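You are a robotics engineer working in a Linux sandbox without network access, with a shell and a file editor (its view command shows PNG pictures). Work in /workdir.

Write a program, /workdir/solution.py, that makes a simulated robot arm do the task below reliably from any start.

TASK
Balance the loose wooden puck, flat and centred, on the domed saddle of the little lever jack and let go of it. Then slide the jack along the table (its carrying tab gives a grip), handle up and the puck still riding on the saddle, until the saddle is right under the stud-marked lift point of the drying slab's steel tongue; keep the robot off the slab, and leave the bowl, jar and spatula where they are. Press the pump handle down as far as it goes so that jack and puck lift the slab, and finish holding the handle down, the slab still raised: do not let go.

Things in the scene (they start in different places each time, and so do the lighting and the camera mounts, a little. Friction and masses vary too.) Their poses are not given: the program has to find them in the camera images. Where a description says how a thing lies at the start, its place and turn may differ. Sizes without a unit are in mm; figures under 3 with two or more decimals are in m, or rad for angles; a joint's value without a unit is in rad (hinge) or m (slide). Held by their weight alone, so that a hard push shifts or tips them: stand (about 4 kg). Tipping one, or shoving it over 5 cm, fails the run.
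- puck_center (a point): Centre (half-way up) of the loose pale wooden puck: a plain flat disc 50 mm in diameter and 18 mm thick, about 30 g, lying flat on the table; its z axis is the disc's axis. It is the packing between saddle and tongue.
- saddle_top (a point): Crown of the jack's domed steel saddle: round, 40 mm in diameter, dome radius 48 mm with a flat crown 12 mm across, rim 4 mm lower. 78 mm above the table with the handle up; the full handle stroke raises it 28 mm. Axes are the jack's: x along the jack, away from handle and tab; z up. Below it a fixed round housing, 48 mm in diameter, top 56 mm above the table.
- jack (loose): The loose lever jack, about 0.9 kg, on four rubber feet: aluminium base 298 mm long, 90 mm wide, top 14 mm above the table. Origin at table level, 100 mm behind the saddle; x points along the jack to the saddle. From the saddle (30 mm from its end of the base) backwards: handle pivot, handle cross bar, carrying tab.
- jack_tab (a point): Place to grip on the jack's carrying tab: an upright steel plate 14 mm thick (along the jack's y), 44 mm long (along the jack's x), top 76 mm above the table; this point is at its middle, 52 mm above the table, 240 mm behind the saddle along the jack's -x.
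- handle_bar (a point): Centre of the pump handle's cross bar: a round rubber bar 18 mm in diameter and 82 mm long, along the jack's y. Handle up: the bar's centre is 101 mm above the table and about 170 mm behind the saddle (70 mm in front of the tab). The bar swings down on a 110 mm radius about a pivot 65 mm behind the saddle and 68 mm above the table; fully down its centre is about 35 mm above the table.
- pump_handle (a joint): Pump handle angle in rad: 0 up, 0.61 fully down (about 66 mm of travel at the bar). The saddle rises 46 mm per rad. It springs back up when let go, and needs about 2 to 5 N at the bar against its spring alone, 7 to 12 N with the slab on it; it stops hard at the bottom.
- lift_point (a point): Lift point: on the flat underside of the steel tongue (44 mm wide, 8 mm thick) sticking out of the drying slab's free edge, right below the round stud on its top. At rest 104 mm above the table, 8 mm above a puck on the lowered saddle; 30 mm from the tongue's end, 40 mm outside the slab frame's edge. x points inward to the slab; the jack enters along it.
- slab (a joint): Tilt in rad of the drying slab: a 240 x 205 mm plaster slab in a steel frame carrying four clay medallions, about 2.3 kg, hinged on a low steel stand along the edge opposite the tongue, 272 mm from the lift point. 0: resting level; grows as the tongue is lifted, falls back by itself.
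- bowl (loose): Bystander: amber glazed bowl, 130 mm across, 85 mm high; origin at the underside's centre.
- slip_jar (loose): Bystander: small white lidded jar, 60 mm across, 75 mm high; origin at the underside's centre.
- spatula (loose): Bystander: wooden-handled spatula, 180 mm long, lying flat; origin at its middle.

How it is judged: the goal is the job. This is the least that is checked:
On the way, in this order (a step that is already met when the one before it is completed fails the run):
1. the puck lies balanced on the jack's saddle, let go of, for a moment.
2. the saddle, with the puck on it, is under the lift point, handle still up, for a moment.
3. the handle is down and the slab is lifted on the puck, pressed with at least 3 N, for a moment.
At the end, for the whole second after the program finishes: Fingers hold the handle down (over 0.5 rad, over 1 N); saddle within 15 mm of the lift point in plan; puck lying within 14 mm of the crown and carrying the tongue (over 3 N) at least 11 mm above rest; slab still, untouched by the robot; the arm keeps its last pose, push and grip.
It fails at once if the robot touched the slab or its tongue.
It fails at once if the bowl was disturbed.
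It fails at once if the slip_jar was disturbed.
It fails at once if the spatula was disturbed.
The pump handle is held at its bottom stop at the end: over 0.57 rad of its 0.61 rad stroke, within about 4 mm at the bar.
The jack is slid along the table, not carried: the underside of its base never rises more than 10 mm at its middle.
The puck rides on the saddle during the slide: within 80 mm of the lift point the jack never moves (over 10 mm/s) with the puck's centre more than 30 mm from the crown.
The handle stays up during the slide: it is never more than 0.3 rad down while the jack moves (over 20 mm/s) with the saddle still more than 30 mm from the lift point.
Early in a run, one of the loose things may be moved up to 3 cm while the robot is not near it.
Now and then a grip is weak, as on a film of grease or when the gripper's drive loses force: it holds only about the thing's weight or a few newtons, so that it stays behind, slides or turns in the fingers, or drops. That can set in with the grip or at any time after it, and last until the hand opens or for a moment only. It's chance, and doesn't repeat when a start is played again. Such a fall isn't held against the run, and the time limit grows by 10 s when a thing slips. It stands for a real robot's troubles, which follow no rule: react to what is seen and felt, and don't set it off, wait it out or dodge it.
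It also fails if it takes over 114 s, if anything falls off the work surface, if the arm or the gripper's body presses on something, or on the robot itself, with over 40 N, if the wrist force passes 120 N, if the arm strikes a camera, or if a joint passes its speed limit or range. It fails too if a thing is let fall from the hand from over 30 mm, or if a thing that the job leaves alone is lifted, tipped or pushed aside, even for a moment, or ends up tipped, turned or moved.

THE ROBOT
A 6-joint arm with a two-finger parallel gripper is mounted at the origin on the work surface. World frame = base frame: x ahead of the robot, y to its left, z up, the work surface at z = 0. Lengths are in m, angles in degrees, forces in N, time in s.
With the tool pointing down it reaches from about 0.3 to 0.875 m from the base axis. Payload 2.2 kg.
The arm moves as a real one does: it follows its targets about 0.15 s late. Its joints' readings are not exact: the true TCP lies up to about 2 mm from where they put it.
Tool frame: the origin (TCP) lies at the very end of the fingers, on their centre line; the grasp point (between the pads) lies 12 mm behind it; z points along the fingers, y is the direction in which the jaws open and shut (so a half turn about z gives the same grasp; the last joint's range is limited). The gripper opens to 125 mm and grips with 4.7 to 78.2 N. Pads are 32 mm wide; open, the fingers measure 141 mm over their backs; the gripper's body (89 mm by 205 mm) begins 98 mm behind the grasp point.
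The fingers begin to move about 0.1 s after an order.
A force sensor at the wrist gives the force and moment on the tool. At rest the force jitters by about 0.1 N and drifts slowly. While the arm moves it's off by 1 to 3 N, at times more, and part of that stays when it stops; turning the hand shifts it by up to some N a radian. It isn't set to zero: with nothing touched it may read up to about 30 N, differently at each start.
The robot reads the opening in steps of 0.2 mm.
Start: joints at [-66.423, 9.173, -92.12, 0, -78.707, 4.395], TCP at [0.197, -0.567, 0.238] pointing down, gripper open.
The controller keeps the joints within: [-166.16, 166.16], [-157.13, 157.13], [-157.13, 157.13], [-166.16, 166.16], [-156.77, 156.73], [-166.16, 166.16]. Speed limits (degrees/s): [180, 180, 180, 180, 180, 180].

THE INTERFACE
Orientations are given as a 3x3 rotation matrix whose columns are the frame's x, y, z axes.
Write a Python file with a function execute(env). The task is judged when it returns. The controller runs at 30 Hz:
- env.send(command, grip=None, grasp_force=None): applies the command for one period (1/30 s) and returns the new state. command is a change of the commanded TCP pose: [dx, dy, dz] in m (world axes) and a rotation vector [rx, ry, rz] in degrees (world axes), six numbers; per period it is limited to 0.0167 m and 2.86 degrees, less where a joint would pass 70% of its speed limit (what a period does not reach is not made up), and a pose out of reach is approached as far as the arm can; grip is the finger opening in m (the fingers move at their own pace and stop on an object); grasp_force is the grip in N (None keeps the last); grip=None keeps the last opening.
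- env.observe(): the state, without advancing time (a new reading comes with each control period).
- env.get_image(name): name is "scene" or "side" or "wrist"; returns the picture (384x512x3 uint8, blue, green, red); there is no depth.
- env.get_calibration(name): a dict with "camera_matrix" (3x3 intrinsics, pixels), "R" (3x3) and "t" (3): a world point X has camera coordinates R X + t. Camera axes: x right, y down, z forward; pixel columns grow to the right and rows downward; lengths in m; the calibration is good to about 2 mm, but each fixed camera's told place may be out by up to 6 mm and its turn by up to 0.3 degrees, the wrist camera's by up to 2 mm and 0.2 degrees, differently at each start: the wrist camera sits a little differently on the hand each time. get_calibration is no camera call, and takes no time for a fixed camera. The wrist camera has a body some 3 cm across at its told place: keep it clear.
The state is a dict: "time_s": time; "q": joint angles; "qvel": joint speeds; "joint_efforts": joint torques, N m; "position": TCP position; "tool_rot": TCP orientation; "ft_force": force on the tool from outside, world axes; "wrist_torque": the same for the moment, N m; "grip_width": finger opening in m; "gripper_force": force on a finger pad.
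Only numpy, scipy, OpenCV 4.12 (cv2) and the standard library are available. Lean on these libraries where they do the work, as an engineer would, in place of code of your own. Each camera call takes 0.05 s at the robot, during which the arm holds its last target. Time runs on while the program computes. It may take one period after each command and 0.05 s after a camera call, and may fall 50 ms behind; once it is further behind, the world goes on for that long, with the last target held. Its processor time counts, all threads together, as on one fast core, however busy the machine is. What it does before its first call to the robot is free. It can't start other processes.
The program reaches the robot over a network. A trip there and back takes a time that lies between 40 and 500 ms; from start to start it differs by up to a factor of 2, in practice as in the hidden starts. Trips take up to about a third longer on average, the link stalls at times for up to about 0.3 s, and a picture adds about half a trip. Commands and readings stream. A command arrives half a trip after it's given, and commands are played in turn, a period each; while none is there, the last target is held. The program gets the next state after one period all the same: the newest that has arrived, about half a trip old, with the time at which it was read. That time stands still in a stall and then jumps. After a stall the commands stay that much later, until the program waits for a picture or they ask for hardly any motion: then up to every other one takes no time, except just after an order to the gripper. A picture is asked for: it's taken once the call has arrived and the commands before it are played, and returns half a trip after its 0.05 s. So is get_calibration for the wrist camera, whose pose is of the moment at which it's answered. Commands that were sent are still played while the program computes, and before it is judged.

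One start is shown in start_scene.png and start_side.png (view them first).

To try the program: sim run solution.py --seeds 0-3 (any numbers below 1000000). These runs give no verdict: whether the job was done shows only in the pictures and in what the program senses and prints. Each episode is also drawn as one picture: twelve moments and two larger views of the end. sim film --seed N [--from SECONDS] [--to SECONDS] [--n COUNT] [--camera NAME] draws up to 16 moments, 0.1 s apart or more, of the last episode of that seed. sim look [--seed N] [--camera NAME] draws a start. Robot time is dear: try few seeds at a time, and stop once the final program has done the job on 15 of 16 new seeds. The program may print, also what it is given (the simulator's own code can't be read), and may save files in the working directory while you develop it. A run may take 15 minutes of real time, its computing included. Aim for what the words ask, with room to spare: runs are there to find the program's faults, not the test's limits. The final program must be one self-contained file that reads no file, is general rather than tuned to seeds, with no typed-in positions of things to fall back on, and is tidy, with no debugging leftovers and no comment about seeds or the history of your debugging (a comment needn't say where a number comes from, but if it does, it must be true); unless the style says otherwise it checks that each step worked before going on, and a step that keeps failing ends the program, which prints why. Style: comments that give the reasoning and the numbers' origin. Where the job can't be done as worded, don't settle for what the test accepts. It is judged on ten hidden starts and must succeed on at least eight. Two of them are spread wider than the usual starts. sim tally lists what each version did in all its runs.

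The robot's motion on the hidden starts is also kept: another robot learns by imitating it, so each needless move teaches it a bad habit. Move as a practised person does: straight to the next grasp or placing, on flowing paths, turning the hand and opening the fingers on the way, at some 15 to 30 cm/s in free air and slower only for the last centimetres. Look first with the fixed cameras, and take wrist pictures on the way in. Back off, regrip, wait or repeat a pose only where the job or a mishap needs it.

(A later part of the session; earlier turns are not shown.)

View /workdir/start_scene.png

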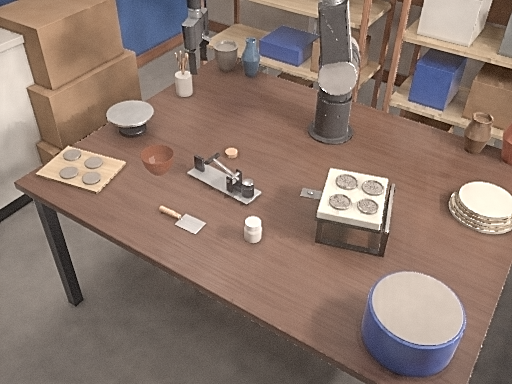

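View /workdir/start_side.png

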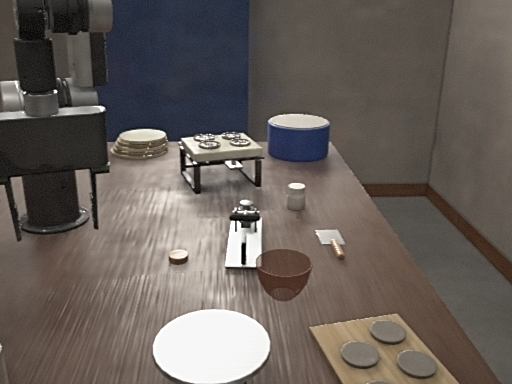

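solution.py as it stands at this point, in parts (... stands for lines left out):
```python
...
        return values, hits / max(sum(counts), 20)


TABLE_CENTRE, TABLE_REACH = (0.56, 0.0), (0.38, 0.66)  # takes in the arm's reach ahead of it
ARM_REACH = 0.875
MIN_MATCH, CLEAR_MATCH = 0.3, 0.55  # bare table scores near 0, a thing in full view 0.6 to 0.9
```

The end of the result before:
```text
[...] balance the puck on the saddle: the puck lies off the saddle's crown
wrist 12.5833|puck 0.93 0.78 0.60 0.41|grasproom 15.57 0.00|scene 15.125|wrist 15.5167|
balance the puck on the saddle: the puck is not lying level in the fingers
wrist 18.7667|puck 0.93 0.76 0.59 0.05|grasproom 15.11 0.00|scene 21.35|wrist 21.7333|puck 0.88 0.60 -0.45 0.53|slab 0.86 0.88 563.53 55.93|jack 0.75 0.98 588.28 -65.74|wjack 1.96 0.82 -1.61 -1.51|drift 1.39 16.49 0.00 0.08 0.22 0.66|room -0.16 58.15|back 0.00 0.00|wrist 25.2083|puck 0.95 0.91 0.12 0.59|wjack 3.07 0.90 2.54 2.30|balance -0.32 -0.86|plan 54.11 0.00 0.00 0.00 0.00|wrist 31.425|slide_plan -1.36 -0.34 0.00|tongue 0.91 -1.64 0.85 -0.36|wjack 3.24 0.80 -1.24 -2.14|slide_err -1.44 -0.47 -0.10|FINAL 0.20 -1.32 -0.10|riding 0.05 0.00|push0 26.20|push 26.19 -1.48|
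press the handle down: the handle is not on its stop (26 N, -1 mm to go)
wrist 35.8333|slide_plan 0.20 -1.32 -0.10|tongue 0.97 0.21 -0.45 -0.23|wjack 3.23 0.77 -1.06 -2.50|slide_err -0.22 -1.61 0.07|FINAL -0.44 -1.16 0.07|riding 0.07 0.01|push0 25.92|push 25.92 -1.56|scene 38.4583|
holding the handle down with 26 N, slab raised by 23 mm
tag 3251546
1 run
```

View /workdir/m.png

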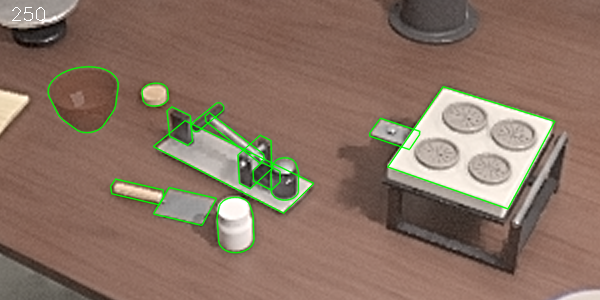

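```bash
cd /workdir; sed -i 's/TABLE_CENTRE, TABLE_REACH = (0.56, 0.0), (0.38, 0.66)/TABLE_CENTRE, TABLE_REACH = (0.6, 0.0), (0.35, 0.62)/' solution.py; cp solution.py noted.py; grep -v -e '^ *note(' -e '^def note' -e '^DBG' noted.py > solution.py; cat -n solution.py | sed -n '1,400p'
```

```bash
cd /workdir; cat -n solution.py | sed -n '401,1000p'
```

```text
     1	"""Balance the puck on the jack, slide the jack under the slab's tongue and pump it up.
     2	
     3	The scene camera finds everything roughly; the wrist camera, on the way to each grasp or
     4	placing, finds it to about a millimetre. Every step is checked by a picture or by feel.
     5	"""
     6	import functools
     7	import itertools
     8	
     9	import cv2
    10	import numpy as np
    11	from scipy.interpolate import BSpline
    12	from scipy.optimize import least_squares, minimize
    13	from scipy.spatial.transform import Rotation
    14	
    15	cv2.setNumThreads(1)  # the time of all threads is charged, so more of them gain nothing
    16	
    17	
    18	class Mishap(Exception):
    19	    """A step did not work, and is worth another try."""
    20	
    21	
    22	class StepFailed(Exception):
    23	    """A step did not work, and trying again did not or cannot help."""
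    24	
    25	
    26	# ---------------------------------------------------------------------------------------
    27	# Shapes. A solid is the array of corners of a convex body, in m; a pose is (x, y, heading
    28	# in rad) on the table. Sizes are the task's, unless marked as measured in camera pictures.
    29	# ---------------------------------------------------------------------------------------
    30	
    31	def box(xs, ys, zs):
    32	    """Box between the given limits in mm."""
    33	    return np.array(list(itertools.product(xs, ys, zs))) / 1000
    34	
    35	
    36	def turned(*rings):
    37	    """Round solid about z through the given (radius, height) rings in mm."""
    38	    angles = np.linspace(0, 2 * np.pi, 32, endpoint=False)
    39	    return np.array([(r * np.cos(a), r * np.sin(a), z) for r, z in rings for a in angles]) / 1000
    40	
    41	
    42	def placed(points, pose):
    43	    """Points given in a thing's own frame, in the world."""
    44	    c, s = np.cos(pose[2]), np.sin(pose[2])
    45	    return np.asarray(points) @ np.array([[c, s, 0], [-s, c, 0], [0, 0, 1]]) + [pose[0], pose[1], 0]
    46	
    47	
    48	def all_placed(solids, pose):
    49	    return [placed(solid, pose) for solid in solids]
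    50	
    51	
    52	def wrap(angle):
    53	    return (angle + np.pi) % (2 * np.pi) - np.pi
    54	
    55	
    56	def relative(pose, frame):
    57	    """A pose as seen from another: (ahead, to the left, turn)."""
    58	    offset = placed([pose[0] - frame[0], pose[1] - frame[1], 0], (0, 0, -frame[2]))
    59	    return np.array([offset[0], offset[1], wrap(pose[2] - frame[2])])
    60	
    61	
    62	def compose(frame, local):
    63	    """The inverse of relative()."""
    64	    return np.array([*placed([local[0], local[1], 0], frame)[:2], frame[2] + local[2]])
    65	
    66	
    67	def fan(centre, spread, step):
    68	    """Headings in rad, up to `spread` degrees to both sides of `centre` (rad)."""
    69	    return centre + np.radians(np.arange(-spread, spread + step / 2, step))
    70	
    71	
    72	DIRECTIONS = np.array([(np.cos(a), np.sin(a), 0) for a in fan(0, 179, 2)] + [(0, 0, 1), (0, 0, -1)]).T
    73	
    74	
    75	def clearance(solids, obstacles):
    76	    """Least gap, sideways or in height, between two sets of world solids (separating axes)."""
    77	    fronts = np.array([(solid @ DIRECTIONS).max(axis=0) for solid in solids])
    78	    backs = np.array([(solid @ DIRECTIONS).min(axis=0) for solid in obstacles])
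    79	    return (backs[:, None] - fronts).max(axis=2).min()
    80	
    81	
    82	# The jack, with its origin under the saddle.
    83	SADDLE_HEIGHT = 0.078
    84	TAB_X, TAB_HEIGHT, TAB_THICKNESS = -0.240, 0.052, 0.014
    85	PIVOT_X, PIVOT_HEIGHT, LEVER, BAR_RADIUS, STROKE = -0.065, 0.068, 0.110, 0.009, 0.61
    86	BASE = box((-268, 30), (-45, 45), (12, 14))  # as much of its sides as shows in scene pictures
    87	BASE_TOP = box((-268, 30), (-45, 45), (14,))
    88	HOUSING = turned((24, 14), (24, 56), (20, 74), (6, 78))
    89	SADDLE_RIM = turned((20, 74))
    90	BALL = turned(*[(9 * np.cos(a), 9 * np.sin(a)) for a in fan(0, 90, 22.5)])[::2]
    91	BAR = np.vstack([BALL + [-0.170, y, 0.101] for y in (-0.032, 0.032)])
    92	LINK_COVER = box((-60, -20), (-13, 13), (14, 40))  # estimated
    93	FITTINGS = [
    94	    HOUSING, BAR, LINK_COVER,
    95	    box((-77, -53), (-32, 32), (14, 82)),  # pivot cheeks, measured
    96	    np.vstack([box((-50,), (-6, 6), (58, 70)), box((-170,), (-6, 6), (95, 107))]),  # lever
    97	    box((-262, -218), (-7, 7), (14, 76)),  # tab
    98	]
    99	JACK = [BASE] + FITTINGS
   100	
   101	# The slab, with its origin under the lift point. The plaster's place and heights and the
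   102	# outline of the stand are measured.
   103	PLASTER = box((46, 251), (-120, 120), (119, 143))
   104	PLASTER_TOP = box((46, 251), (-120, 120), (143,))
   105	STAND = box((40, 290), (-128, 128), (0, 140))
   106	STAND_SIDES = [box((45, 290), (side * 97, side * 125), (0, 110)) for side in (-1, 1)]  # open between
   107	DECK = box((40, 290), (-128, 128), (108, 155))  # frame, plaster and medallions
   108	TONGUE = box((-30, 45), (-22, 22), (104, 112))
   109	TONGUE_TOP = box((-30, 45), (-22, 22), (112,))
   110	HINGE = np.array([0.272, 0, 0.112])  # taken as level with the tongue's top
   111	
   112	PUCK_DIAMETER = 0.050
   113	PUCK = turned((25, 0), (25, 18))
   114	PUCK_TOP = turned((25, 18))
   115	ON_SADDLE = np.array([0, 0, SADDLE_HEIGHT])
   116	
   117	JAR = turned((30, 0), (30, 55), (26, 75))   # shoulder and lid estimated
   118	BOWL = turned((30, 0), (55, 40), (65, 85))  # foot and belly estimated
   119	BLADE = box((0, 90), (-34, 34), (0, 2))     # the spatula's two parts, measured
   120	HAFT = box((-92, 0), (-10, 10), (0, 18))
   121	
   122	# The gripper in the tool frame.
   123	GRASP_DEPTH = 0.012
   124	GRIPPER_BODY = box((-45, 45), (-103, 103), (-170, -110))
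   125	BODY_IN_VIEW = box((-45, 17), (-103, 103), (-110,))  # what it covers in wrist pictures, measured
   126	
   127	
   128	def finger_solids(width):
   129	    half = 500 * width
   130	    return [box((-16, 16), (side * half, side * (half + 8)), (-110, 0)) for side in (-1, 1)]
   131	
   132	
   133	# ---------------------------------------------------------------------------------------
   134	# Vision: a template search finds a thing, a fit to its outline then places it exactly.
   135	# ---------------------------------------------------------------------------------------
   136	
   137	def ramp(values, low, high):
   138	    return np.clip((values - low) / (high - low), 0, 1)
   139	
   140	
   141	class View:
   142	    """A picture with its calibration, the colour cues in it, and the parts to ignore."""
   143	
   144	    def __init__(self, image, camera_matrix, rot, trans):
   145	        self.matrix = camera_matrix @ np.column_stack([rot, trans])
   146	        self.eye = -rot.T @ trans
   147	        self.hidden = np.zeros(image.shape[:2], np.uint8)
   148	        blue, green, red = cv2.split(cv2.GaussianBlur(image.astype(np.float32), (0, 0), 0.6))
   149	
   150	        # The lighting varies, so colours are judged against the brown table, which fills
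   151	        # most of this window in the scene and wrist pictures.
   152	        window = np.s_[100:270:2, 60:450:2]
   153	        ratio = (blue + 8) / (red + 8)  # the same in light and shade; 8 calms black pixels
   154	        table_ratio = np.percentile(ratio[window], 35)
   155	        greyness = (ratio - table_ratio) / (1 - table_ratio)  # 0: table, 1: neutral grey
   156	        brightness = green / np.median(green[window])
   157	        yellow = (green - blue) - 0.35 * (red - green)  # about 0 on brown and on grey
   158	        yellow -= np.median(yellow[window])
   159	
   160	        # Cues for searching: 1 on that material, 0 on the table.
   161	        self.metal = ramp(greyness, 0.2, 0.7)
   162	        self.plaster = ramp(greyness, 0.15, 0.35) * ramp(brightness, 1.15, 1.45)
   163	        self.china = ramp(greyness, 0.15, 0.35) * ramp(brightness, 0.7, 1.0)
   164	        self.yellow = ramp(yellow, 3, 10)
   165	        self.wood = self.yellow * ramp(brightness, 0.6, 0.9)
   166	        self.black = self.metal * ramp(-brightness, -1.3, -0.9)
   167	        self.amber = ramp(-greyness, 0.05, 0.25)
   168	        # Cues for outlines: linear in the pixel values, so that blur does not shift an edge,
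   169	        # and scaled so that a fall of 1 per pixel is well above the noise.
   170	        self.light_edge = green / 8
   171	        self.metal_edge = (blue - table_ratio * red) / 4
   172	        self.colour_edge = cv2.merge([blue, green, red]) / 12
   173	
   174	    def project(self, points):
   175	        pixels = points @ self.matrix[:, :3].T + self.matrix[:, 3]
   176	        return pixels[..., :2] / pixels[..., 2:]
   177	
   178	    def sees(self, points):
   179	        """Whether all these world points are in the picture and not hidden."""
   180	        cols, rows = self.project(points).round().astype(int).T
   181	        height, width = self.hidden.shape
   182	        inside = (cols >= 0) & (cols < width) & (rows >= 0) & (rows < height)
   183	        return inside.all() and not self.hidden[rows, cols].any()
   184	
   185	    def cover(self, solids, margin=2):
   186	        """Mask of the pixels that world solids take up, grown by a margin in pixels."""
   187	        mask = np.zeros_like(self.hidden)
   188	        for solid in solids:
   189	            cv2.fillConvexPoly(mask, cv2.convexHull(self.project(solid).round().astype(np.int32)), 1)
   190	        return cv2.dilate(mask, np.ones((2 * margin + 1,) * 2, np.uint8))
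   191	
   192	    def hide(self, solids, margin=2):
   193	        self.hidden |= self.cover(solids, margin)
   194	
   195	    def search(self, layers, centre, reach, headings=(0.0,), cell=0.003, max_radius=1.0, by_area=False):
   196	        """Best pose within `reach` of `centre` and `max_radius` of the robot, and its score.
   197	
   198	        A layer is a cue and the solids that show it. The cue is redrawn as a map of the
   199	        plane at their height, where moving the thing only shifts its silhouette. The score
   200	        is the mean cue inside the silhouette less that in a rim around it: 1 at best.
   201	        `by_area` scores the matched area instead, which a half-hidden thing does not skew.
   202	        """
   203	        centre = np.asarray(centre[:2])
   204	        steps = np.ceil(np.broadcast_to(reach, 2) / cell).astype(int)
   205	        rim = max(2, round(0.012 / cell))
   206	
   207	        def grid(border):
   208	            return np.meshgrid(*(c + cell * np.arange(-n - border, n + border + 1)
   209	                                 for c, n in zip(centre, steps)))
   210	
   211	        def silhouette(solid, heading, height):
   212	            rays = placed(solid, (*centre, heading)) - self.eye
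   213	            return (self.eye[:2] + rays[:, :2] * (height - self.eye[2]) / rays[:, 2:] - centre) / cell
   214	
   215	        scores = np.zeros((len(headings), 2 * steps[1] + 1, 2 * steps[0] + 1))
   216	        for cue, solids in layers:
   217	            height = solids[0][:, 2].mean()
   218	            shapes = [[silhouette(solid, heading, height) for solid in solids] for heading in headings]
   219	            half = int(max(np.abs(part).max() for shape in shapes for part in shape)) + rim + 1
   220	            xs, ys = grid(half)
   221	            pixels = self.project(np.dstack([xs, ys, np.full_like(xs, height)])).astype(np.float32)
   222	            evidence = np.where(self.hidden, 0, cue - 0.5).astype(np.float32)
   223	            plan = cv2.remap(evidence, pixels, None, cv2.INTER_LINEAR)
   224	            for score, shape in zip(scores, shapes):
   225	                inside = np.zeros((2 * half + 1,) * 2, np.uint8)
   226	                for part in shape:
   227	                    cv2.fillConvexPoly(inside, cv2.convexHull((16 * (part + half)).astype(np.int32)), 1, shift=4)
   228	                around = cv2.dilate(inside, np.ones((2 * rim + 1,) * 2, np.uint8)) - inside
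   229	                template = inside * cell**2 if by_area else inside / inside.sum() - around / around.sum()
   230	                score += cv2.matchTemplate(plan, template.astype(np.float32), cv2.TM_CCORR) / len(layers)
   231	
   232	        xs, ys = grid(0)
   233	        scores[:, np.hypot(xs, ys) > max_radius] = -1
   234	        turn, row, col = np.unravel_index(scores.argmax(), scores.shape)
   235	        return np.array([xs[row, col], ys[row, col], headings[turn]]), scores.max()
   236	
   237	    def trace(self, cue, corners_at, values, unusable, span):
   238	        """Find the edges within `span` pixels of the outline of the solid corners_at(values).
   239	
   240	        Returns a function that gives the outline's distances from those edges for other
   241	        values, and the number of outline samples that could be seen.
   242	        """
   243	        # One sample per 1.5 pixels of outline, each a fixed blend of two corners a and b.
   244	        pixels = self.project(corners_at(values))
   245	        a = cv2.convexHull(pixels.astype(np.float32), returnPoints=False).ravel()
   246	        b = np.roll(a, -1)
   247	        lengths = np.linalg.norm(pixels[b] - pixels[a], axis=1)
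   248	        along = np.interp(np.arange(0.5, lengths.sum(), 1.5), np.r_[0, lengths.cumsum()], np.arange(len(a) + 1))
   249	        side = along.astype(int)
   250	        a, b, blend = a[side], b[side], (along - side)[:, None]
   251	        normals = (pixels[b] - pixels[a])[:, ::-1] * [1, -1] / lengths[side, None]
   252	        points = pixels[a] * (1 - blend) + pixels[b] * blend
   253	
   254	        size = np.array(unusable.shape[::-1])
   255	        cols, rows = np.clip(points, 0, size - 1).astype(int).T
   256	        visible = (unusable[rows, cols] == 0) & np.all((points > 3) & (points < size - 4), axis=1)
   257	        # The edge is where the cue falls most over one pixel, going outwards.
   258	        offsets = np.arange(-span - 0.5, span + 0.6, 0.25)
   259	        probes = (points[:, None] + offsets[:, None] * normals[:, None]).astype(np.float32)
   260	        profile = cv2.remap(cue, probes, None, cv2.INTER_CUBIC, borderMode=cv2.BORDER_REPLICATE)
   261	        fall = profile[:, :-4] - profile[:, 4:]
   262	        if fall.ndim == 3:  # with a colour cue, any change counts
   263	            fall = np.linalg.norm(fall, axis=2)
   264	        peak = fall.argmax(axis=1)
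   265	        found = visible & (fall.max(axis=1) > 1) & (peak > 0) & (peak < fall.shape[1] - 1)
   266	        edges = points + offsets[peak + 2, None] * normals
   267	
   268	        def misfit(trial):
   269	            moved = self.project(corners_at(trial))
   270	            return ((moved[a] * (1 - blend) + moved[b] * blend - edges) * normals).sum(axis=1)[found]
   271	
   272	        return misfit, visible.sum()
   273	
   274	    def fit(self, outlines, guess, spans=(3, 2), place=placed):
   275	        """Adjust the values `guess` until each place(solid, values) lies on picture edges.
   276	
   277	        An outline is a cue, a solid and the world solids that hide it. There is one round
   278	        per span. Returns the values and the share of the visible outline that ends up
   279	        within a pixel of an edge.
   280	        """
   281	        values = np.array(guess, float)
   282	        masks = [self.hidden | self.cover(blockers) for _, _, blockers in outlines]
   283	        for span in spans:
   284	            misfits, counts = zip(*(self.trace(cue, functools.partial(place, solid), values, mask, span)
   285	                                    for (cue, solid, _), mask in zip(outlines, masks)))
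   286	            # The weak pull to the last values holds whatever the visible edges leave free.
   287	            last = values
   288	            values = least_squares(
   289	                lambda trial: np.concatenate([misfit(trial) for misfit in misfits] + [20 * (trial - last)]),
   290	                last, loss="cauchy", f_scale=span / 4, x_scale=0.01, max_nfev=8).x
   291	        hits = sum((np.abs(misfit(values)) < 1).sum() for misfit in misfits)
   292	        return values, hits / max(sum(counts), 20)
   293	
   294	
   295	TABLE_CENTRE, TABLE_REACH = (0.6, 0.0), (0.35, 0.62)  # takes in the arm's reach ahead of it
   296	ARM_REACH = 0.875
   297	MIN_MATCH, CLEAR_MATCH = 0.3, 0.55  # bare table scores near 0, a thing in full view 0.6 to 0.9
   298	
   299	
   300	def locate(view, layers, near=None, spread=0, max_radius=1.0):
   301	    """Pose and score of a thing: anywhere on the table, or close to where it last was."""
   302	    if near is None:
   303	        near, _ = view.search(layers, TABLE_CENTRE, TABLE_REACH, fan(0, spread, 8), 0.008, max_radius)
   304	    return view.search(layers, near, 0.05, fan(near[2], min(spread, 12), 3), max_radius=max_radius)
   305	
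   306	
   307	def find_slab(view, near=None):
   308	    """The slab in a scene picture, as its two possible poses half a turn apart."""
   309	    middle = PLASTER.mean(axis=0) * [1, 1, 0]
   310	    solids = [PLASTER_TOP - middle, PLASTER - middle]
   311	    if near is None:
   312	        rough, _ = locate(view, [(view.plaster, solids[1:])], spread=88)
   313	    else:
   314	        rough = compose(near, middle)
   315	    # The side faces may be lit or shaded, which can even make the slab look a quarter turn
   316	    # off. Each reading is tried and judged by its match, its outline and a tongue sticking out.
   317	    readings = []
   318	    for solid, turn in itertools.product(solids, (0, np.pi / 2) if near is None else (0,)):
   319	        guess, score = view.search([(view.plaster, [solid])], rough, 0.05, fan(rough[2] + turn, 8, 4), 0.004)
   320	        centre, share = view.fit([(view.light_edge, part, []) for part in solids], guess, (3, 2, 2))
   321	        poses = [compose(centre + [0, 0, flip], -middle) for flip in (0, np.pi)]
   322	        off_plaster = np.where(view.cover([placed(PLASTER, poses[0])]), 0.5, view.metal)
   323	        tongue = max(view.search([(off_plaster, [TONGUE_TOP])], pose, 0.006, pose[2:])[1] for pose in poses)
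   324	        readings.append((score + share + tongue, score, share, poses))
   325	    _, score, share, poses = max(readings, key=lambda reading: reading[0])
   326	    if score < MIN_MATCH:
   327	        raise StepFailed("cannot see the slab")
   328	    return poses
   329	
   330	
   331	class Survey:
   332	    """Everything but the puck, as the scene camera places it (up to some 15 mm out)."""
   333	
   334	    def __init__(self, view, earlier=None, jack=None):
   335	        """Things are looked for where an `earlier` survey had them, the jack at `jack`."""
   336	        self.view = view
   337	        slabs = find_slab(view, earlier and earlier.slab)
   338	        view.hide([placed(PLASTER, pose) for pose in slabs], margin=3)
   339	
   340	        middle = BASE.mean(axis=0) * [1, 1, 0]
   341	        layers = [(view.metal, [solid - middle for solid in JACK])]
   342	        rough, _ = locate(view, layers, earlier and compose(jack, middle), spread=176)
   343	        # Each of the two looks much the same from either end, but tongue and saddle face
   344	        # each other.
   345	        self.slab = min(slabs, key=lambda pose: np.hypot(*(pose - rough)[:2]))
   346	        if np.cos(rough[2] - self.slab[2]) < 0:
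   347	            rough[2] += np.pi
   348	        view.hide([placed(TONGUE, self.slab)])
   349	        rough, score = view.search(layers, rough, 0.04, fan(rough[2], 4, 2))
   350	        if score < MIN_MATCH:
   351	            raise StepFailed("cannot see the jack")
   352	        rough = compose(rough, -middle)
   353	        self.jack, share = view.fit([(view.metal_edge, BASE, all_placed(FITTINGS, rough) + [placed(STAND, self.slab)])], rough)
   354	        view.hide(all_placed(JACK, self.jack), margin=0)
   355	
   356	        self.poses, self.bystanders = {}, []
   357	        self.lookalikes = [placed(PLASTER, self.slab)]  # yellowish things that are not the puck
   358	        for name, layers, spread in (("spatula", [(view.metal, [BLADE]), (view.wood, [HAFT])], 176),
   359	                                     ("jar", [(view.china, [JAR])], 0),
   360	                                     ("bowl", [(view.amber, [BOWL])], 0)):
   361	            pose, score = locate(view, layers, earlier and earlier.poses.get(name), spread)
   362	            if score < MIN_MATCH and earlier:
   363	                pose = earlier.poses.get(name)  # the arm may be in the way now
   364	            elif score < MIN_MATCH:
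   365	                pose = None
   366	            if pose is None:
   367	                print(f"the {name} is not to be seen within reach")
   368	                continue
   369	            solids = [placed(parts[0], pose) for _, parts in layers]
   370	            self.poses[name] = pose
   371	            self.bystanders += solids
   372	            if name != "bowl":  # the puck can show through its glaze
   373	                self.lookalikes += solids
   374	                view.hide(solids, margin=3)
   375	
   376	
   377	def see_puck(view, near, reach, level):
   378	    """Centre of the puck lying at height `level` in a wrist picture, or None."""
   379	    raised = np.array([0, 0, level])
   380	    rough, score = view.search([(view.wood, [PUCK + raised])], near, reach, cell=0.002)
   381	    # A lit side wall merges with the top, a shaded one with the table: both outlines count.
   382	    pose, share = view.fit([(view.colour_edge, solid + raised, []) for solid in (PUCK_TOP, PUCK)], rough, (3, 2, 2))
   383	    return pose[:2] if score > MIN_MATCH and share > 0.3 else None
   384	
   385	
   386	def see_jack(view, near, reach, spread=3):
   387	    """Pose of the jack in a wrist picture.
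   388	
   389	    The long edges of the bright base give side and heading. Its ends are often hidden, and
   390	    then the dark bar and housing tell how far along it is.
   391	    """
   392	    layers = [(view.metal, [BASE]), (view.black, [BAR]), (view.black, [LINK_COVER])]
   393	    rough, score = view.search(layers, near, reach, fan(near[2], spread, 1.5), by_area=True)
   394	    pose, share = view.fit([(view.metal_edge, BASE_TOP, all_placed(FITTINGS, rough)),
   395	                            (view.light_edge, SADDLE_RIM, []),
   396	                            (-view.light_edge, BAR, []),
   397	                            (-view.light_edge, HOUSING, [placed(LINK_COVER, rough)])], rough, (6, 3, 2))
   398	    if share < 0.4:
   399	        raise StepFailed("lost sight of the jack")
   400	    return pose
```

```text
   401	
   402	
   403	def see_saddle_bare(view, jack):
   404	    """Whether a wrist picture shows that the puck is gone. Under the tongue it is all but
   405	    hidden; there this cannot be told, and only the slab's rise proves that it is in place."""
   406	    silhouette = view.cover([placed(PUCK + ON_SADDLE, jack)], margin=0)
   407	    showing = silhouette > view.hidden
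   408	    # It may lie in the tongue's shade, so only the hue counts; a bare saddle gives 0.
   409	    return showing.sum() > 0.4 * silhouette.sum() and view.yellow[showing].mean() < 0.15
   410	
   411	
   412	def see_slab_rise(view, slab):
   413	    """How far the lift point is above its rest, from the slab's tilt in a scene picture."""
   414	    def tilted(solid, tilt):
   415	        return placed(Rotation.from_rotvec([0, tilt[0], 0]).apply(solid - HINGE) + HINGE, slab)
   416	
   417	    outlines = [(view.light_edge, solid, []) for solid in (PLASTER_TOP, PLASTER)]
   418	    tilt, _ = max((view.fit(outlines, [guess], place=tilted) for guess in (0, 0.04, 0.08)),
   419	                  key=lambda result: result[1])
   420	    return tilt[0] * HINGE[0]
   421	
   422	
   423	def see_tongue(view, near):
   424	    """Pose of the slab from its tongue in a wrist picture, or None if that is not `near`."""
   425	    if not view.sees(placed(box((-34, -10), (-26, 26), (112,)), near)):
   426	        return None
   427	    outlines = [(view.light_edge, solid, [placed(DECK, near)]) for solid in (TONGUE_TOP, TONGUE)]
   428	    # A narrow look is safer among the jack's edges, a wide one if `near` is poor.
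   429	    pose, share = max((view.fit(outlines, near, spans) for spans in ((4, 2, 2), (10, 4, 2, 2))),
   430	                      key=lambda result: result[1])
   431	    # The tongue is too short to better the heading that the whole slab gave. With only its
   432	    # sides matched, the share stays near 0.5.
   433	    return np.array([*pose[:2], near[2]]) if share > 0.65 else None
   434	
   435	
   436	# ---------------------------------------------------------------------------------------
   437	# The arm. A hand pose is (x, y, z, heading, lean): the fingertips' place, the direction in
   438	# which the wrist camera sits, and how far the fingers lean that way, in m and rad.
   439	# ---------------------------------------------------------------------------------------
   440	
   441	PERIOD = 1 / 30
   442	# The commanded pose at the start, which the first readings miss by 10 mm as the arm sags.
   443	# The place is the task's, with a last digit from where the arm later settles; the heading
   444	# is joint 1 less joint 6.
   445	START_POSE = np.array([0.1972, -0.5667, 0.2385, np.radians(-66.423 - 4.395), 0])
   446	FREE_SPEED = 0.30
   447	TURN_SPEED = np.radians(78)  # the controller allows 86 degrees/s
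   448	
   449	
   450	def tool_rotation(hand):
   451	    return Rotation.from_euler("ZXY", [hand[3], np.pi, hand[4]])
   452	
   453	
   454	def hand_at(frame, ahead, height, turn=0.0, lean=0.0):
   455	    """Hand pose on the x axis of a pose, its heading in the turn that the last joint has."""
   456	    x, y, heading = compose(frame, (ahead, 0, turn))
   457	    bearing = np.arctan2(y, x)
   458	    return np.array([x, y, height, bearing + wrap(heading - bearing), lean])
   459	
   460	
   461	def plan_pose(hand):
   462	    return hand[[0, 1, 3]]
   463	
   464	
   465	def raised_to(hand, height):
   466	    return np.array([*hand[:2], height, *hand[3:]])
   467	
   468	
   469	def hand_solids(hand, width):
   470	    """The fingers and the gripper's body, in the world."""
   471	    rotation = tool_rotation(hand)
   472	    return [rotation.apply(solid) + hand[:3] for solid in finger_solids(width) + [GRIPPER_BODY]]
   473	
   474	
   475	def roomiest(hand, room_at, enough, spread):
   476	    """`hand`, turned by up to `spread` degrees, but no further than it takes for enough room."""
   477	    def merit(turn):
   478	        return min(room_at(hand + [0, 0, 0, turn, 0]), enough) - 0.002 * abs(turn)
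   479	
   480	    if room_at(hand) >= enough:
   481	        return hand
   482	    # The last joint stops at 166 degrees, counted from about the hand's bearing.
   483	    from_bearing = hand[3] - np.arctan2(hand[1], hand[0])
   484	    turns = [turn for turn in fan(0, spread, 10) if abs(from_bearing + turn) < np.radians(155)]
   485	    return hand + [0, 0, 0, max(turns, key=merit, default=0), 0]
   486	
   487	
   488	def spline(points, count=120):
   489	    """Smooth path from the first point to the last that rounds the corners at the others."""
   490	    degree = min(2, len(points) - 1)
   491	    knots = np.r_[[0] * degree, np.linspace(0, 1, len(points) - degree + 1), [1] * degree]
   492	    return BSpline(knots, np.array(points), degree)(np.linspace(0, 1, count))
   493	
   494	
   495	class Arm:
   496	    """Streams smooth moves to the robot and keeps track of the pose it was told."""
   497	
   498	    def __init__(self, env):
   499	        self.env = env
   500	        self.pose = START_POSE.copy()
   501	        self.grip_force = None
   502	        # The wrist camera's mount is read once; asking at each picture would cost a trip.
   503	        calibration = env.get_calibration("wrist")
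   504	        self.state = env.observe()
   505	        self.camera_matrix = calibration["camera_matrix"]
   506	        self.mount_rot = calibration["R"] @ self.state["tool_rot"]
   507	        self.mount_trans = calibration["R"] @ self.state["position"] + calibration["t"]
   508	
   509	    @property
   510	    def width(self):
   511	        return self.state["grip_width"]
   512	
   513	    def step(self, pose, grip=None):
   514	        turn = (tool_rotation(pose) * tool_rotation(self.pose).inv()).as_rotvec(degrees=True)
   515	        self.state = self.env.send(np.r_[pose[:3] - self.pose[:3], turn], grip=grip, grasp_force=self.grip_force)
   516	        self.pose = pose
   517	
   518	    def hold(self, seconds, grip=None):
   519	        for _ in range(round(seconds / PERIOD)):
   520	            self.step(self.pose, grip)
   521	
   522	    def follow(self, path, speed=FREE_SPEED, accel=0.9, grip=None, alarm=None):
   523	        """Run along a path, easing in and out. If alarm() fires, brake and return False."""
   524	        legs = np.diff(path, axis=0)
   525	        # A turn counts as the distance that takes as long, so it keeps to its own limit.
   526	        lengths = np.maximum(np.linalg.norm(legs[:, :3], axis=1),
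   527	                             np.linalg.norm(legs[:, 3:], axis=1) * speed / TURN_SPEED)
   528	        marks = np.r_[0, np.cumsum(lengths + 1e-7)]
   529	        # The speed rises and falls as 3u^2 - 2u^3, whose steepest slope is 1.5.
   530	        speed = min(speed, np.sqrt(marks[-1] * accel / 1.5))
   531	        easing = 1.5 * speed / accel
   532	        times = np.linspace(0, marks[-1] / speed + easing, 200)
   533	        u = np.minimum(np.minimum(times, times[::-1]) / easing, 1)
   534	        covered = np.cumsum(3 * u**2 - 2 * u**3)
   535	        covered *= marks[-1] / covered[-1]
   536	
   537	        clock, braking = 0.0, False
   538	        slowdown = [0.8, 0.6, 0.4, 0.2]  # share of the pace in the periods after an alarm
   539	        while clock < times[-1] and slowdown:
   540	            clock += PERIOD * (slowdown.pop(0) if braking else 1)
   541	            done = np.interp(clock, times, covered)
   542	            self.step(np.array([np.interp(done, marks, column) for column in path.T]), grip)
   543	            braking = braking or bool(alarm and alarm())
   544	        return not braking
   545	
   546	    def move(self, *points, **options):
   547	        return self.follow(spline([self.pose, *points]), **options)
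   548	
   549	    def close(self, force, thickness):
   550	        """Grip, and tell whether the fingers stopped on something of that thickness."""
   551	        self.grip_force = force
   552	        for _ in range(round(3.0 / PERIOD)):
   553	            self.step(self.pose, 0.0)
   554	            if self.width < thickness - 0.004:
   555	                return False
   556	            if self.width < thickness + 0.002 and self.state["gripper_force"] > 2:
   557	                return True
   558	        return False
   559	
   560	    def release(self, opening, thickness):
   561	        """Open the fingers, and wait until they are seen to be off the thing."""
   562	        for _ in range(round(3.0 / PERIOD)):
   563	            self.step(self.pose, opening)
   564	            if self.width > thickness + 0.002:
   565	                return
   566	        raise StepFailed("the fingers do not open")
   567	
   568	    def fixed_view(self, name):
   569	        calibration = self.env.get_calibration(name)
   570	        view = View(self.env.get_image(name), calibration["camera_matrix"], calibration["R"], calibration["t"])
   571	        self.state = self.env.observe()
   572	        return view
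   573	
   574	    def wrist_view(self, settle=0.2):
   575	        """Wrist picture with the gripper masked. The arm, 0.15 s late, first comes to rest."""
   576	        self.hold(settle)
   577	        image = self.env.get_image("wrist")
   578	        self.state = state = self.env.observe()
   579	        if np.linalg.norm(state["position"] - self.pose[:3]) > 0.01:
   580	            raise StepFailed("the arm did not reach its pose")
   581	        rot = self.mount_rot @ state["tool_rot"].T
   582	        view = View(image, self.camera_matrix, rot, self.mount_trans - rot @ state["position"])
   583	        view.hide([solid @ state["tool_rot"].T + state["position"]
   584	                   for solid in finger_solids(self.width) + [BODY_IN_VIEW]], margin=3)
   585	        return view
   586	
   587	    def scene_and_wrist_views(self):
   588	        """Both pictures of one moment; the arm settles while the first is on its way."""
   589	        self.hold(0.1)
   590	        return self.fixed_view("scene"), self.wrist_view(settle=0)
   591	
   592	
   593	# ---------------------------------------------------------------------------------------
   594	# The job
   595	# ---------------------------------------------------------------------------------------
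   596	
   597	TRIES = 4
   598	PUCK_GRIP_HEIGHT = 0.004  # fingertips above the puck's underside: twice the arm's error
   599	PUCK_OPENING = 0.066
   600	RELEASE_OPENING = 0.062
   601	PUCK_FORCE = 12.0  # 40 times its weight, yet it gives way if the saddle is met early
   602	TAB_OPENING = 0.036
   603	TAB_FORCE = 75.0  # the 32 mm pads have to swing the whole jack round
   604	EASED_FORCE = 15.0
   605	# If the pads slip and catch again, the jack is jerked to the hand's speed. The puck then
   606	# slides by v^2 / (2 mu g): 1.4 mm at this speed, for a guessed friction of 0.3.
   607	SLIDE_SPEED = 0.09
   608	SLIDE_ROOM = 0.025  # several times the error in the bystanders' places
   609	CARRY_HEIGHT = 0.14  # the handle, the tallest thing on the way, tops out at 110 mm
   610	LOOK_HEIGHT = 0.12
   611	BALANCE_LIMIT = 0.0045  # the flat crown has a radius of 6 mm, and beyond it the puck slides off
   612	AIM_LIMIT = 0.008  # about half of the 15 mm allowed between saddle and lift point
   613	PRESS_LEAN = STROKE / 2  # square to the lever at its bottom stop
   614	PRESS_FORCE = 24.0  # twice the most that slab and spring need
   615	LEAST_PRESS_FORCE = 17.0  # those 12 N, the sensor's 3 N of error and a margin: surely on the stop
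   616	ARM_STIFFNESS = 3800.0  # N/m, measured against the handle's stop
   617	
   618	
   619	def plan_slide(jack, slab, bystanders):
   620	    """Poses of the jack on a short, smooth path to the lift point that keeps clear of things.
   621	
   622	    The path has one free control point. It ends by running straight in along the tongue,
   623	    or as near to that as a bystander standing there allows.
   624	    """
   625	    start = relative(jack, slab)
   626	    lead_in = min(0.5 * np.hypot(*start[:2]), 0.07)
   627	    to_slab = relative((0, 0, 0), slab)
   628	    obstacles = all_placed(bystanders, to_slab) + STAND_SIDES
   629	    backs = np.array([(solid @ DIRECTIONS).min(axis=0) for solid in obstacles])
   630	
   631	    def route(shape, count):
   632	        """`shape` is the control point's shift ahead, left and round, and the final skew."""
   633	        end = np.array([0, 0, shape[3]])
   634	        entry = compose(end, (-lead_in, 0, 0))
   635	        return spline([start, (start + entry) / 2 + shape[:3], entry, end], count)
   636	
   637	    def sweep(shape):
   638	        """Mean length of the base corners' paths, and their gaps to each obstacle."""
   639	        poses = route(shape, 48)
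   640	        turns = Rotation.from_rotvec(poses * [0, 0, 1]).as_matrix()
   641	        corners = BASE_TOP @ turns.transpose(0, 2, 1) + poses[:, None] * [1, 1, 0]
   642	        gaps = (backs[:, None] - (corners @ DIRECTIONS).max(axis=1)).max(axis=2)
   643	        return np.linalg.norm(np.diff(corners, axis=0), axis=2).mean(axis=1).sum(), gaps
   644	
   645	    def cost(shape):
   646	        length, gaps = sweep(shape)
   647	        # Going round by 1 cm is worth it to win back 2 mm; no path is clearer than its start.
   648	        crowding = np.maximum(np.minimum(SLIDE_ROOM, gaps[:, 0]) - gaps.min(axis=1), 0).sum()
   649	        return length + 5 * crowding + 0.3 * abs(shape[3])
   650	
   651	    shape = np.zeros(4)
   652	    if cost(shape) > sweep(shape)[0] + 0.005:
   653	        tries = [np.array([-back, left, 0, skew])
   654	                 for back, left, skew in itertools.product((0, 0.1), (0, start[1] / 2), fan(0, 45, 15))]
   655	        shape = min(tries, key=cost)
   656	        simplex = shape + np.vstack([np.zeros(4), np.diag([0.04, 0.04, 0.1, 0.1])])
   657	        shape = minimize(cost, shape, method="Nelder-Mead", options={"initial_simplex": simplex, "maxfev": 150}).x
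   658	    gaps = sweep(shape)[1]
   659	    if np.any(gaps.min(axis=1) < np.minimum(0.005, gaps[:, 0] - 0.002)):
   660	        raise StepFailed("there is no clear way for the jack to the lift point")
   661	    return [compose(slab, pose) for pose in route(shape, 120)]
   662	
   663	
   664	def bar_contact(jack, angle):
   665	    """Hand pose whose fingertips rest on the handle bar at this handle angle."""
   666	    lever = STROKE / 2 - angle  # the stroke is symmetric about the horizontal
   667	    centre = np.array([PIVOT_X - LEVER * np.cos(lever), PIVOT_HEIGHT + LEVER * np.sin(lever)])
   668	    along = np.array([np.sin(PRESS_LEAN), -np.cos(PRESS_LEAN)])
   669	    across = np.array([np.cos(PRESS_LEAN), np.sin(PRESS_LEAN)])
   670	    # The bar turns as it sinks; rolling with it keeps the rubber from dragging the jack.
   671	    return hand_at(jack, *(centre - BAR_RADIUS * along + BAR_RADIUS * lever * across), lean=PRESS_LEAN)
   672	
   673	
   674	class Job:
   675	    """The steps of the task, and what is known so far of where things are."""
< truncated lines 276-350 >
...e puck, seen by both cameras at once, gives the scene camera's error.
   751	            survey = Survey(scene, self.survey, self.jack)
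   752	            seen, score = scene.search([(scene.wood, [PUCK])], centre, 0.025, cell=0.001)
   753	            self.adopt(survey, centre - seen[:2] if score > CLEAR_MATCH else self.drift)
   754	        grasp = roomiest(grasp, self.room_for_grasp, 0.025, 90)
   755	        if self.room_for_grasp(grasp) < 0.002:
   756	            raise StepFailed("the fingers cannot get at the puck without touching something else")
   757	        if level == 0 and clearance(hand_solids(grasp, PUCK_OPENING), [placed(BASE, self.jack)]) < 0.006:
   758	            grasp[2] = 0.010  # a finger that meets the base then only leans on it with 4 mm of give
   759	        arm.move(raised_to(grasp, lookout[2] - 0.02), grasp, speed=0.18)
   760	        if not arm.close(PUCK_FORCE, PUCK_DIAMETER):
   761	            raise Mishap("the fingers missed the puck")
   762	        self.grasp = grasp
   763	        self.grip_height = min(arm.state["position"][2], grasp[2] + 0.002) - level
   764	
   765	    def puck_is_lost(self):
   766	        return self.arm.width < PUCK_DIAMETER - 0.006
   767	
   768	    def carry_puck(self):
   769	        """Bring the puck to just short of the saddle. Returns its offset from the fingertips."""
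   770	        arm = self.arm
   771	        # The saddle may start right beside the tongue, so the hand takes a heading that will
   772	        # keep the fingers off it. It stops 85 mm short, with its camera over the saddle.
   773	        target = roomiest(hand_at(self.jack, 0, SADDLE_HEIGHT), self.room_for_release, 0.02, 70)
   774	        lookout = hand_at(plan_pose(target), -0.085, CARRY_HEIGHT)
   775	        if clearance(hand_solids(lookout, PUCK_DIAMETER), [placed(DECK, self.slab)]) < 0.045:
   776	            lookout[2] = 0.18  # above the medallions, since the slab may have been moved by 30 mm
   777	        crest = raised_to(arm.pose + 0.15 * (lookout - arm.pose), lookout[2] + 0.02)
   778	        if not arm.move(raised_to(arm.pose, 0.1), crest, lookout, alarm=self.puck_is_lost):
   779	            raise Mishap("the puck slipped out of the fingers")
   780	
   781	        scene, view = arm.scene_and_wrist_views()
   782	        tip = arm.state["position"]
   783	        level = tip[2] - self.grip_height
   784	        gripper_mask, view.hidden = view.hidden, np.zeros_like(view.hidden)  # nothing hides a held puck
   785	        held = None if self.puck_is_lost() else see_puck(view, tip, 0.02, level)
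   786	        if held is None:
   787	            raise Mishap("the puck is not lying level in the fingers")
   788	
   789	        # Things may have been moved, so they are looked for afresh. Seen by both cameras at
   790	        # once, the jack also gives the scene camera's error, which is much the same nearby.
   791	        survey = Survey(scene, self.survey, self.jack)
   792	        hand_mask = gripper_mask | view.cover([placed(PUCK + [0, 0, level], (*held, 0))], margin=4)
   793	        view.hidden = hand_mask | view.cover(all_placed([TONGUE, DECK], survey.slab + self.drift), margin=12)
   794	        jack = see_jack(view, survey.jack, 0.03)
   795	        self.adopt(survey, jack - survey.jack)
   796	        view.hidden = hand_mask
   797	        self.jack = jack
   798	        self.refine_slab(view)
   799	        return relative((*held, 0), (*tip[:2], arm.pose[3]))
   800	
   801	    def way_in(self, target):
   802	        """Nearest hand pose to `target` at which the puck can come down past the tongue."""
   803	        shaft = turned((25, 80), (25, 200))
   804	        finger_room = min(self.room_for_release(target), 0.008)
   805	        for distance, bearing in itertools.product(np.arange(0, 0.027, 0.003), fan(0, 165, 30)):
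   806	            shift = distance * np.array([np.cos(bearing), np.sin(bearing), 0])
   807	            entry = target + np.r_[shift, 0, 0]
   808	            if (clearance([placed(shaft, self.jack + shift)], self.slab_solids()) > 0.005
   809	                    and self.room_for_release(entry) >= finger_room):
   810	                return entry
   811	        raise StepFailed("the saddle is too far under the tongue to get the puck onto it")
   812	
   813	    def set_puck_down(self, offset):
   814	        """Lower the puck onto the saddle and let go."""
   815	        arm = self.arm
   816	        # After a descent the arm rests a little above its target, so it aims 0.5 mm low.
   817	        height = SADDLE_HEIGHT + self.grip_height - 0.0005
   818	        target = np.r_[self.jack[:2], height, arm.pose[3:]]
   819	        target = roomiest(target, self.room_for_release, 0.01, 40)
   820	        # It is the puck, not the hand, that has to end up over the crown.
   821	        target[:2] = compose(plan_pose(target), -offset)[:2]
   822	        if self.room_for_release(target) < 0.003:
   823	            raise StepFailed("the saddle is too far under the slab for the fingers to reach it")
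   824	        entry = self.way_in(target)
   825	        points = [raised_to(entry, arm.pose[2] - 0.005), raised_to(entry, arm.pose[2] - 0.035)]
   826	        if np.any(entry != target):
   827	            # The puck goes in level, using 3 of the 8 mm between saddle and tongue.
   828	            points += [raised_to(entry, height + 0.009), raised_to(entry, height + 0.003),
   829	                       raised_to(target, height + 0.003)]
   830	        # A puck that drops this late may still have landed well; the next look will tell.
   831	        arm.move(*points, target, speed=0.14, alarm=self.puck_is_lost)
   832	        arm.hold(0.1)
   833	        arm.release(RELEASE_OPENING, PUCK_DIAMETER)
   834	
   835	    def check_balance(self):
   836	        """Lift off the puck, and look at it and the jack on the way back to the tab."""
   837	        arm = self.arm
   838	        arm.move(raised_to(arm.pose, 0.115), raised_to(arm.pose, 0.15), hand_at(self.jack, -0.11, 0.155))
   839	        view = arm.wrist_view()
   840	        view.hide(self.slab_solids(), margin=3)
   841	        centre = see_puck(view, self.jack, 0.025, SADDLE_HEIGHT)
   842	        if centre is None:
   843	            raise Mishap("the puck is not on the saddle")
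   844	        view.hide([placed(PUCK + ON_SADDLE, (*centre, 0))])
   845	        self.jack = see_jack(view, self.jack, 0.012)
   846	        if np.hypot(*(centre - self.jack[:2])) > BALANCE_LIMIT:
   847	            self.off_centre = centre
   848	            raise Mishap("the puck lies off the saddle's crown")
   849	
   850	    def load_puck(self):
   851	        self.pick_puck()
   852	        self.set_puck_down(self.carry_puck())
   853	        self.check_balance()
   854	
   855	    def prepare_to_reload(self):
   856	        """Empty the hand without dropping anything, and look over the table again."""
   857	        arm = self.arm
   858	        if abs(arm.width - PUCK_DIAMETER) < 0.004 and arm.pose[2] > LOOK_HEIGHT:
   859	            arm.move(raised_to(self.grasp, CARRY_HEIGHT + 0.02), raised_to(self.grasp, 0.11), self.grasp)
   860	            arm.hold(0.15)
   861	            if self.grasp[2] > SADDLE_HEIGHT:
   862	                self.off_centre = self.grasp[:2]
   863	        if arm.pose[2] < LOOK_HEIGHT:
   864	            arm.release(PUCK_OPENING, PUCK_DIAMETER)
   865	            arm.move(raised_to(arm.pose, CARRY_HEIGHT))
   866	        if self.off_centre is None:
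   867	            arm.hold(0.5, PUCK_OPENING)  # a fallen puck has to come to rest
   868	            self.resurvey()
   869	
   870	    def slide_jack(self):
   871	        """Take the tab, slide the saddle under the lift point, and let go."""
   872	        arm = self.arm
   873	        height = TAB_HEIGHT - GRASP_DEPTH
   874	        path = np.array([hand_at(pose, TAB_X, height) for pose in plan_slide(self.jack, self.slab, self.bystanders)])
   875	        arm.move(raised_to(path[0], arm.pose[2]), raised_to(path[0], 0.09), path[0], speed=0.25, grip=TAB_OPENING)
   876	
   877	        firmest = 0.0
   878	
   879	        def slipping():
   880	            """A tab that twists pries the fingers apart, one that slides out lets them shut,
   881	            and a failing drive shows in the pad force."""
   882	            nonlocal firmest
   883	            felt = arm.state["gripper_force"]
   884	            firmest = max(firmest, felt)
   885	            weak = felt < 0.7 * firmest or (arm.state["time_s"] > closed_at + 0.2 and felt < 0.7 * TAB_FORCE)
   886	            if weak or abs(arm.width - TAB_THICKNESS) > 0.002:
   887	                # Back at full force the pads would snap the jack straight and throw the puck
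   888	                # off, so the grip is eased while the arm brakes.
   889	                arm.grip_force = EASED_FORCE
   890	                return True
   891	            return False
   892	
   893	        if arm.close(TAB_FORCE, TAB_THICKNESS):
   894	            closed_at = arm.state["time_s"]
   895	            # The fingers close a millimetre or two off their target. Starting from where they
   896	            # really are keeps the aim, and neither lifts the jack nor presses it down.
   897	            path[:, :3] += arm.state["position"] - path[0, :3]
   898	            arm.step(path[0])
   899	            # 0.3 m/s^2 shifts the puck's weight on the crown by a mere 0.3 mm.
   900	            if not arm.follow(path, speed=SLIDE_SPEED, accel=0.3, alarm=slipping):
   901	                print("the grip on the tab gave way")
   902	            arm.hold(0.2)
   903	        else:
   904	            print("the fingers missed the tab")
   905	        arm.release(TAB_OPENING, TAB_THICKNESS + 0.008)
   906	        self.jack = compose(plan_pose(arm.pose), (-TAB_X, 0, 0))
   907	
   908	    def look_over_handle(self):
   909	        """Rise to above the handle, leaning the camera towards the tongue, and find jack and
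   910	        tongue in one picture. Returns False if the puck is seen to be gone."""
   911	        arm = self.arm
   912	        lookout = hand_at(self.jack, -0.165, 0.165, lean=PRESS_LEAN)
   913	        arm.move(raised_to(arm.pose, 0.1), raised_to(arm.pose, 0.155), lookout)
   914	        view = arm.wrist_view()
   915	        if not self.refine_slab(view):  # the jack stopped far short, or the stand has been moved
   916	            self.resurvey()
   917	            self.refine_slab(view)
   918	        view.hide(self.slab_solids(), margin=1)
   919	        # In a weak grip the jack can fall behind by the 45 mm between fingers and bar.
   920	        self.jack = see_jack(view, compose(self.jack, (-0.025, 0, 0)), 0.05, 15)
   921	        return not see_saddle_bare(view, self.jack)
   922	
   923	    def deliver_jack(self):
   924	        self.slide_jack()
   925	        riding = self.look_over_handle()
   926	        miss = np.hypot(*(self.jack - self.slab)[:2])
   927	        if not riding:
   928	            if miss < 0.08:
   929	                raise StepFailed("the puck fell off at the tongue, where the jack may not move without it")
   930	            self.prepare_to_reload()
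   931	            attempt("balance the puck again", self.load_puck, self.prepare_to_reload)
   932	            raise Mishap("the puck had fallen off on the way")
   933	        if miss > AIM_LIMIT:
   934	            raise Mishap(f"the saddle is {1000 * miss:.0f} mm from the lift point")
   935	
   936	    def press_handle(self):
   937	        """Push the handle onto its stop with both fingertips, which needs no grip."""
   938	        arm = self.arm
   939	        unloaded = arm.state["ft_force"]
   940	        along = tool_rotation(arm.pose).apply([0, 0, 1])
   941	        bottom = bar_contact(self.jack, STROKE)
   942	
   943	        def settled_push():
   944	            """The push once the arm is seen to have caught up with its commands."""
   945	            begun = arm.state["time_s"]
   946	            while (waited := arm.state["time_s"] - begun) < 2.0:
   947	                arm.hold(PERIOD)
   948	                there = np.linalg.norm(arm.state["position"] - arm.pose[:3]) < 0.012
   949	                if waited > 0.5 and there and np.abs(arm.state["qvel"]).max() < 0.5:
   950	                    break
   951	            return (unloaded - arm.state["ft_force"]) @ along
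   952	
   953	        # The arm is a spring, so aiming past the stop sets the push without a force loop,
   954	        # which the link's delay would make slow.
   955	        angles = np.linspace(-0.1, STROKE + PRESS_FORCE / ARM_STIFFNESS / LEVER, 8)
   956	        arm.move(*(bar_contact(self.jack, angle) for angle in angles), speed=0.12, accel=0.4)
   957	        push = settled_push()
   958	        if 5 < push < LEAST_PRESS_FORCE:
   959	            arm.move(arm.pose + np.r_[along * (PRESS_FORCE - push) / ARM_STIFFNESS, 0, 0], speed=0.03)
   960	            push = settled_push()
   961	        short = (bottom[:3] - arm.state["position"]) @ along
   962	        if push < LEAST_PRESS_FORCE or short > 0.003:
   963	            raise Mishap(f"the handle is not on its stop ({push:.0f} N, {1000 * short:.0f} mm to go)")
   964	
   965	        # The full stroke lifts by 28 - 8 = 20 mm; the job asks for 11.
   966	        rise = see_slab_rise(arm.fixed_view("scene"), self.survey.slab)
   967	        if rise < 0.011:
   968	            raise StepFailed(f"the handle is down, but the slab seems to have risen only {1000 * rise:.0f} mm")
   969	        print(f"holding the handle down with {push:.0f} N, slab raised by {1000 * rise:.0f} mm")
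   970	
   971	    def prepare_to_press_again(self):
   972	        if not self.look_over_handle():
   973	            raise StepFailed("the puck is no longer on the saddle")
   974	        if np.hypot(*(self.jack - self.slab)[:2]) > AIM_LIMIT:
   975	            attempt("slide the jack back under the lift point", self.deliver_jack)
   976	
   977	
   978	def attempt(goal, step, recover=None):
   979	    """Do a step, and after a mishap do it again, up to TRIES times in all."""
   980	    for tries_left in reversed(range(TRIES)):
   981	        try:
   982	            return step()
   983	        except Mishap as mishap:
   984	            print(f"{goal}: {mishap}")
   985	        if recover and tries_left:
   986	            recover()
   987	    raise StepFailed(f"could not {goal} in {TRIES} tries")
   988	
   989	
   990	def execute(env):
   991	    try:
   992	        job = Job(env)
   993	        attempt("balance the puck on the saddle", job.load_puck, job.prepare_to_reload)
   994	        attempt("slide the jack under the lift point", job.deliver_jack)
   995	        attempt("press the handle down", job.press_handle, job.prepare_to_press_again)
   996	    except StepFailed as failure:
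   997	        print(f"stopped: {failure}")
```

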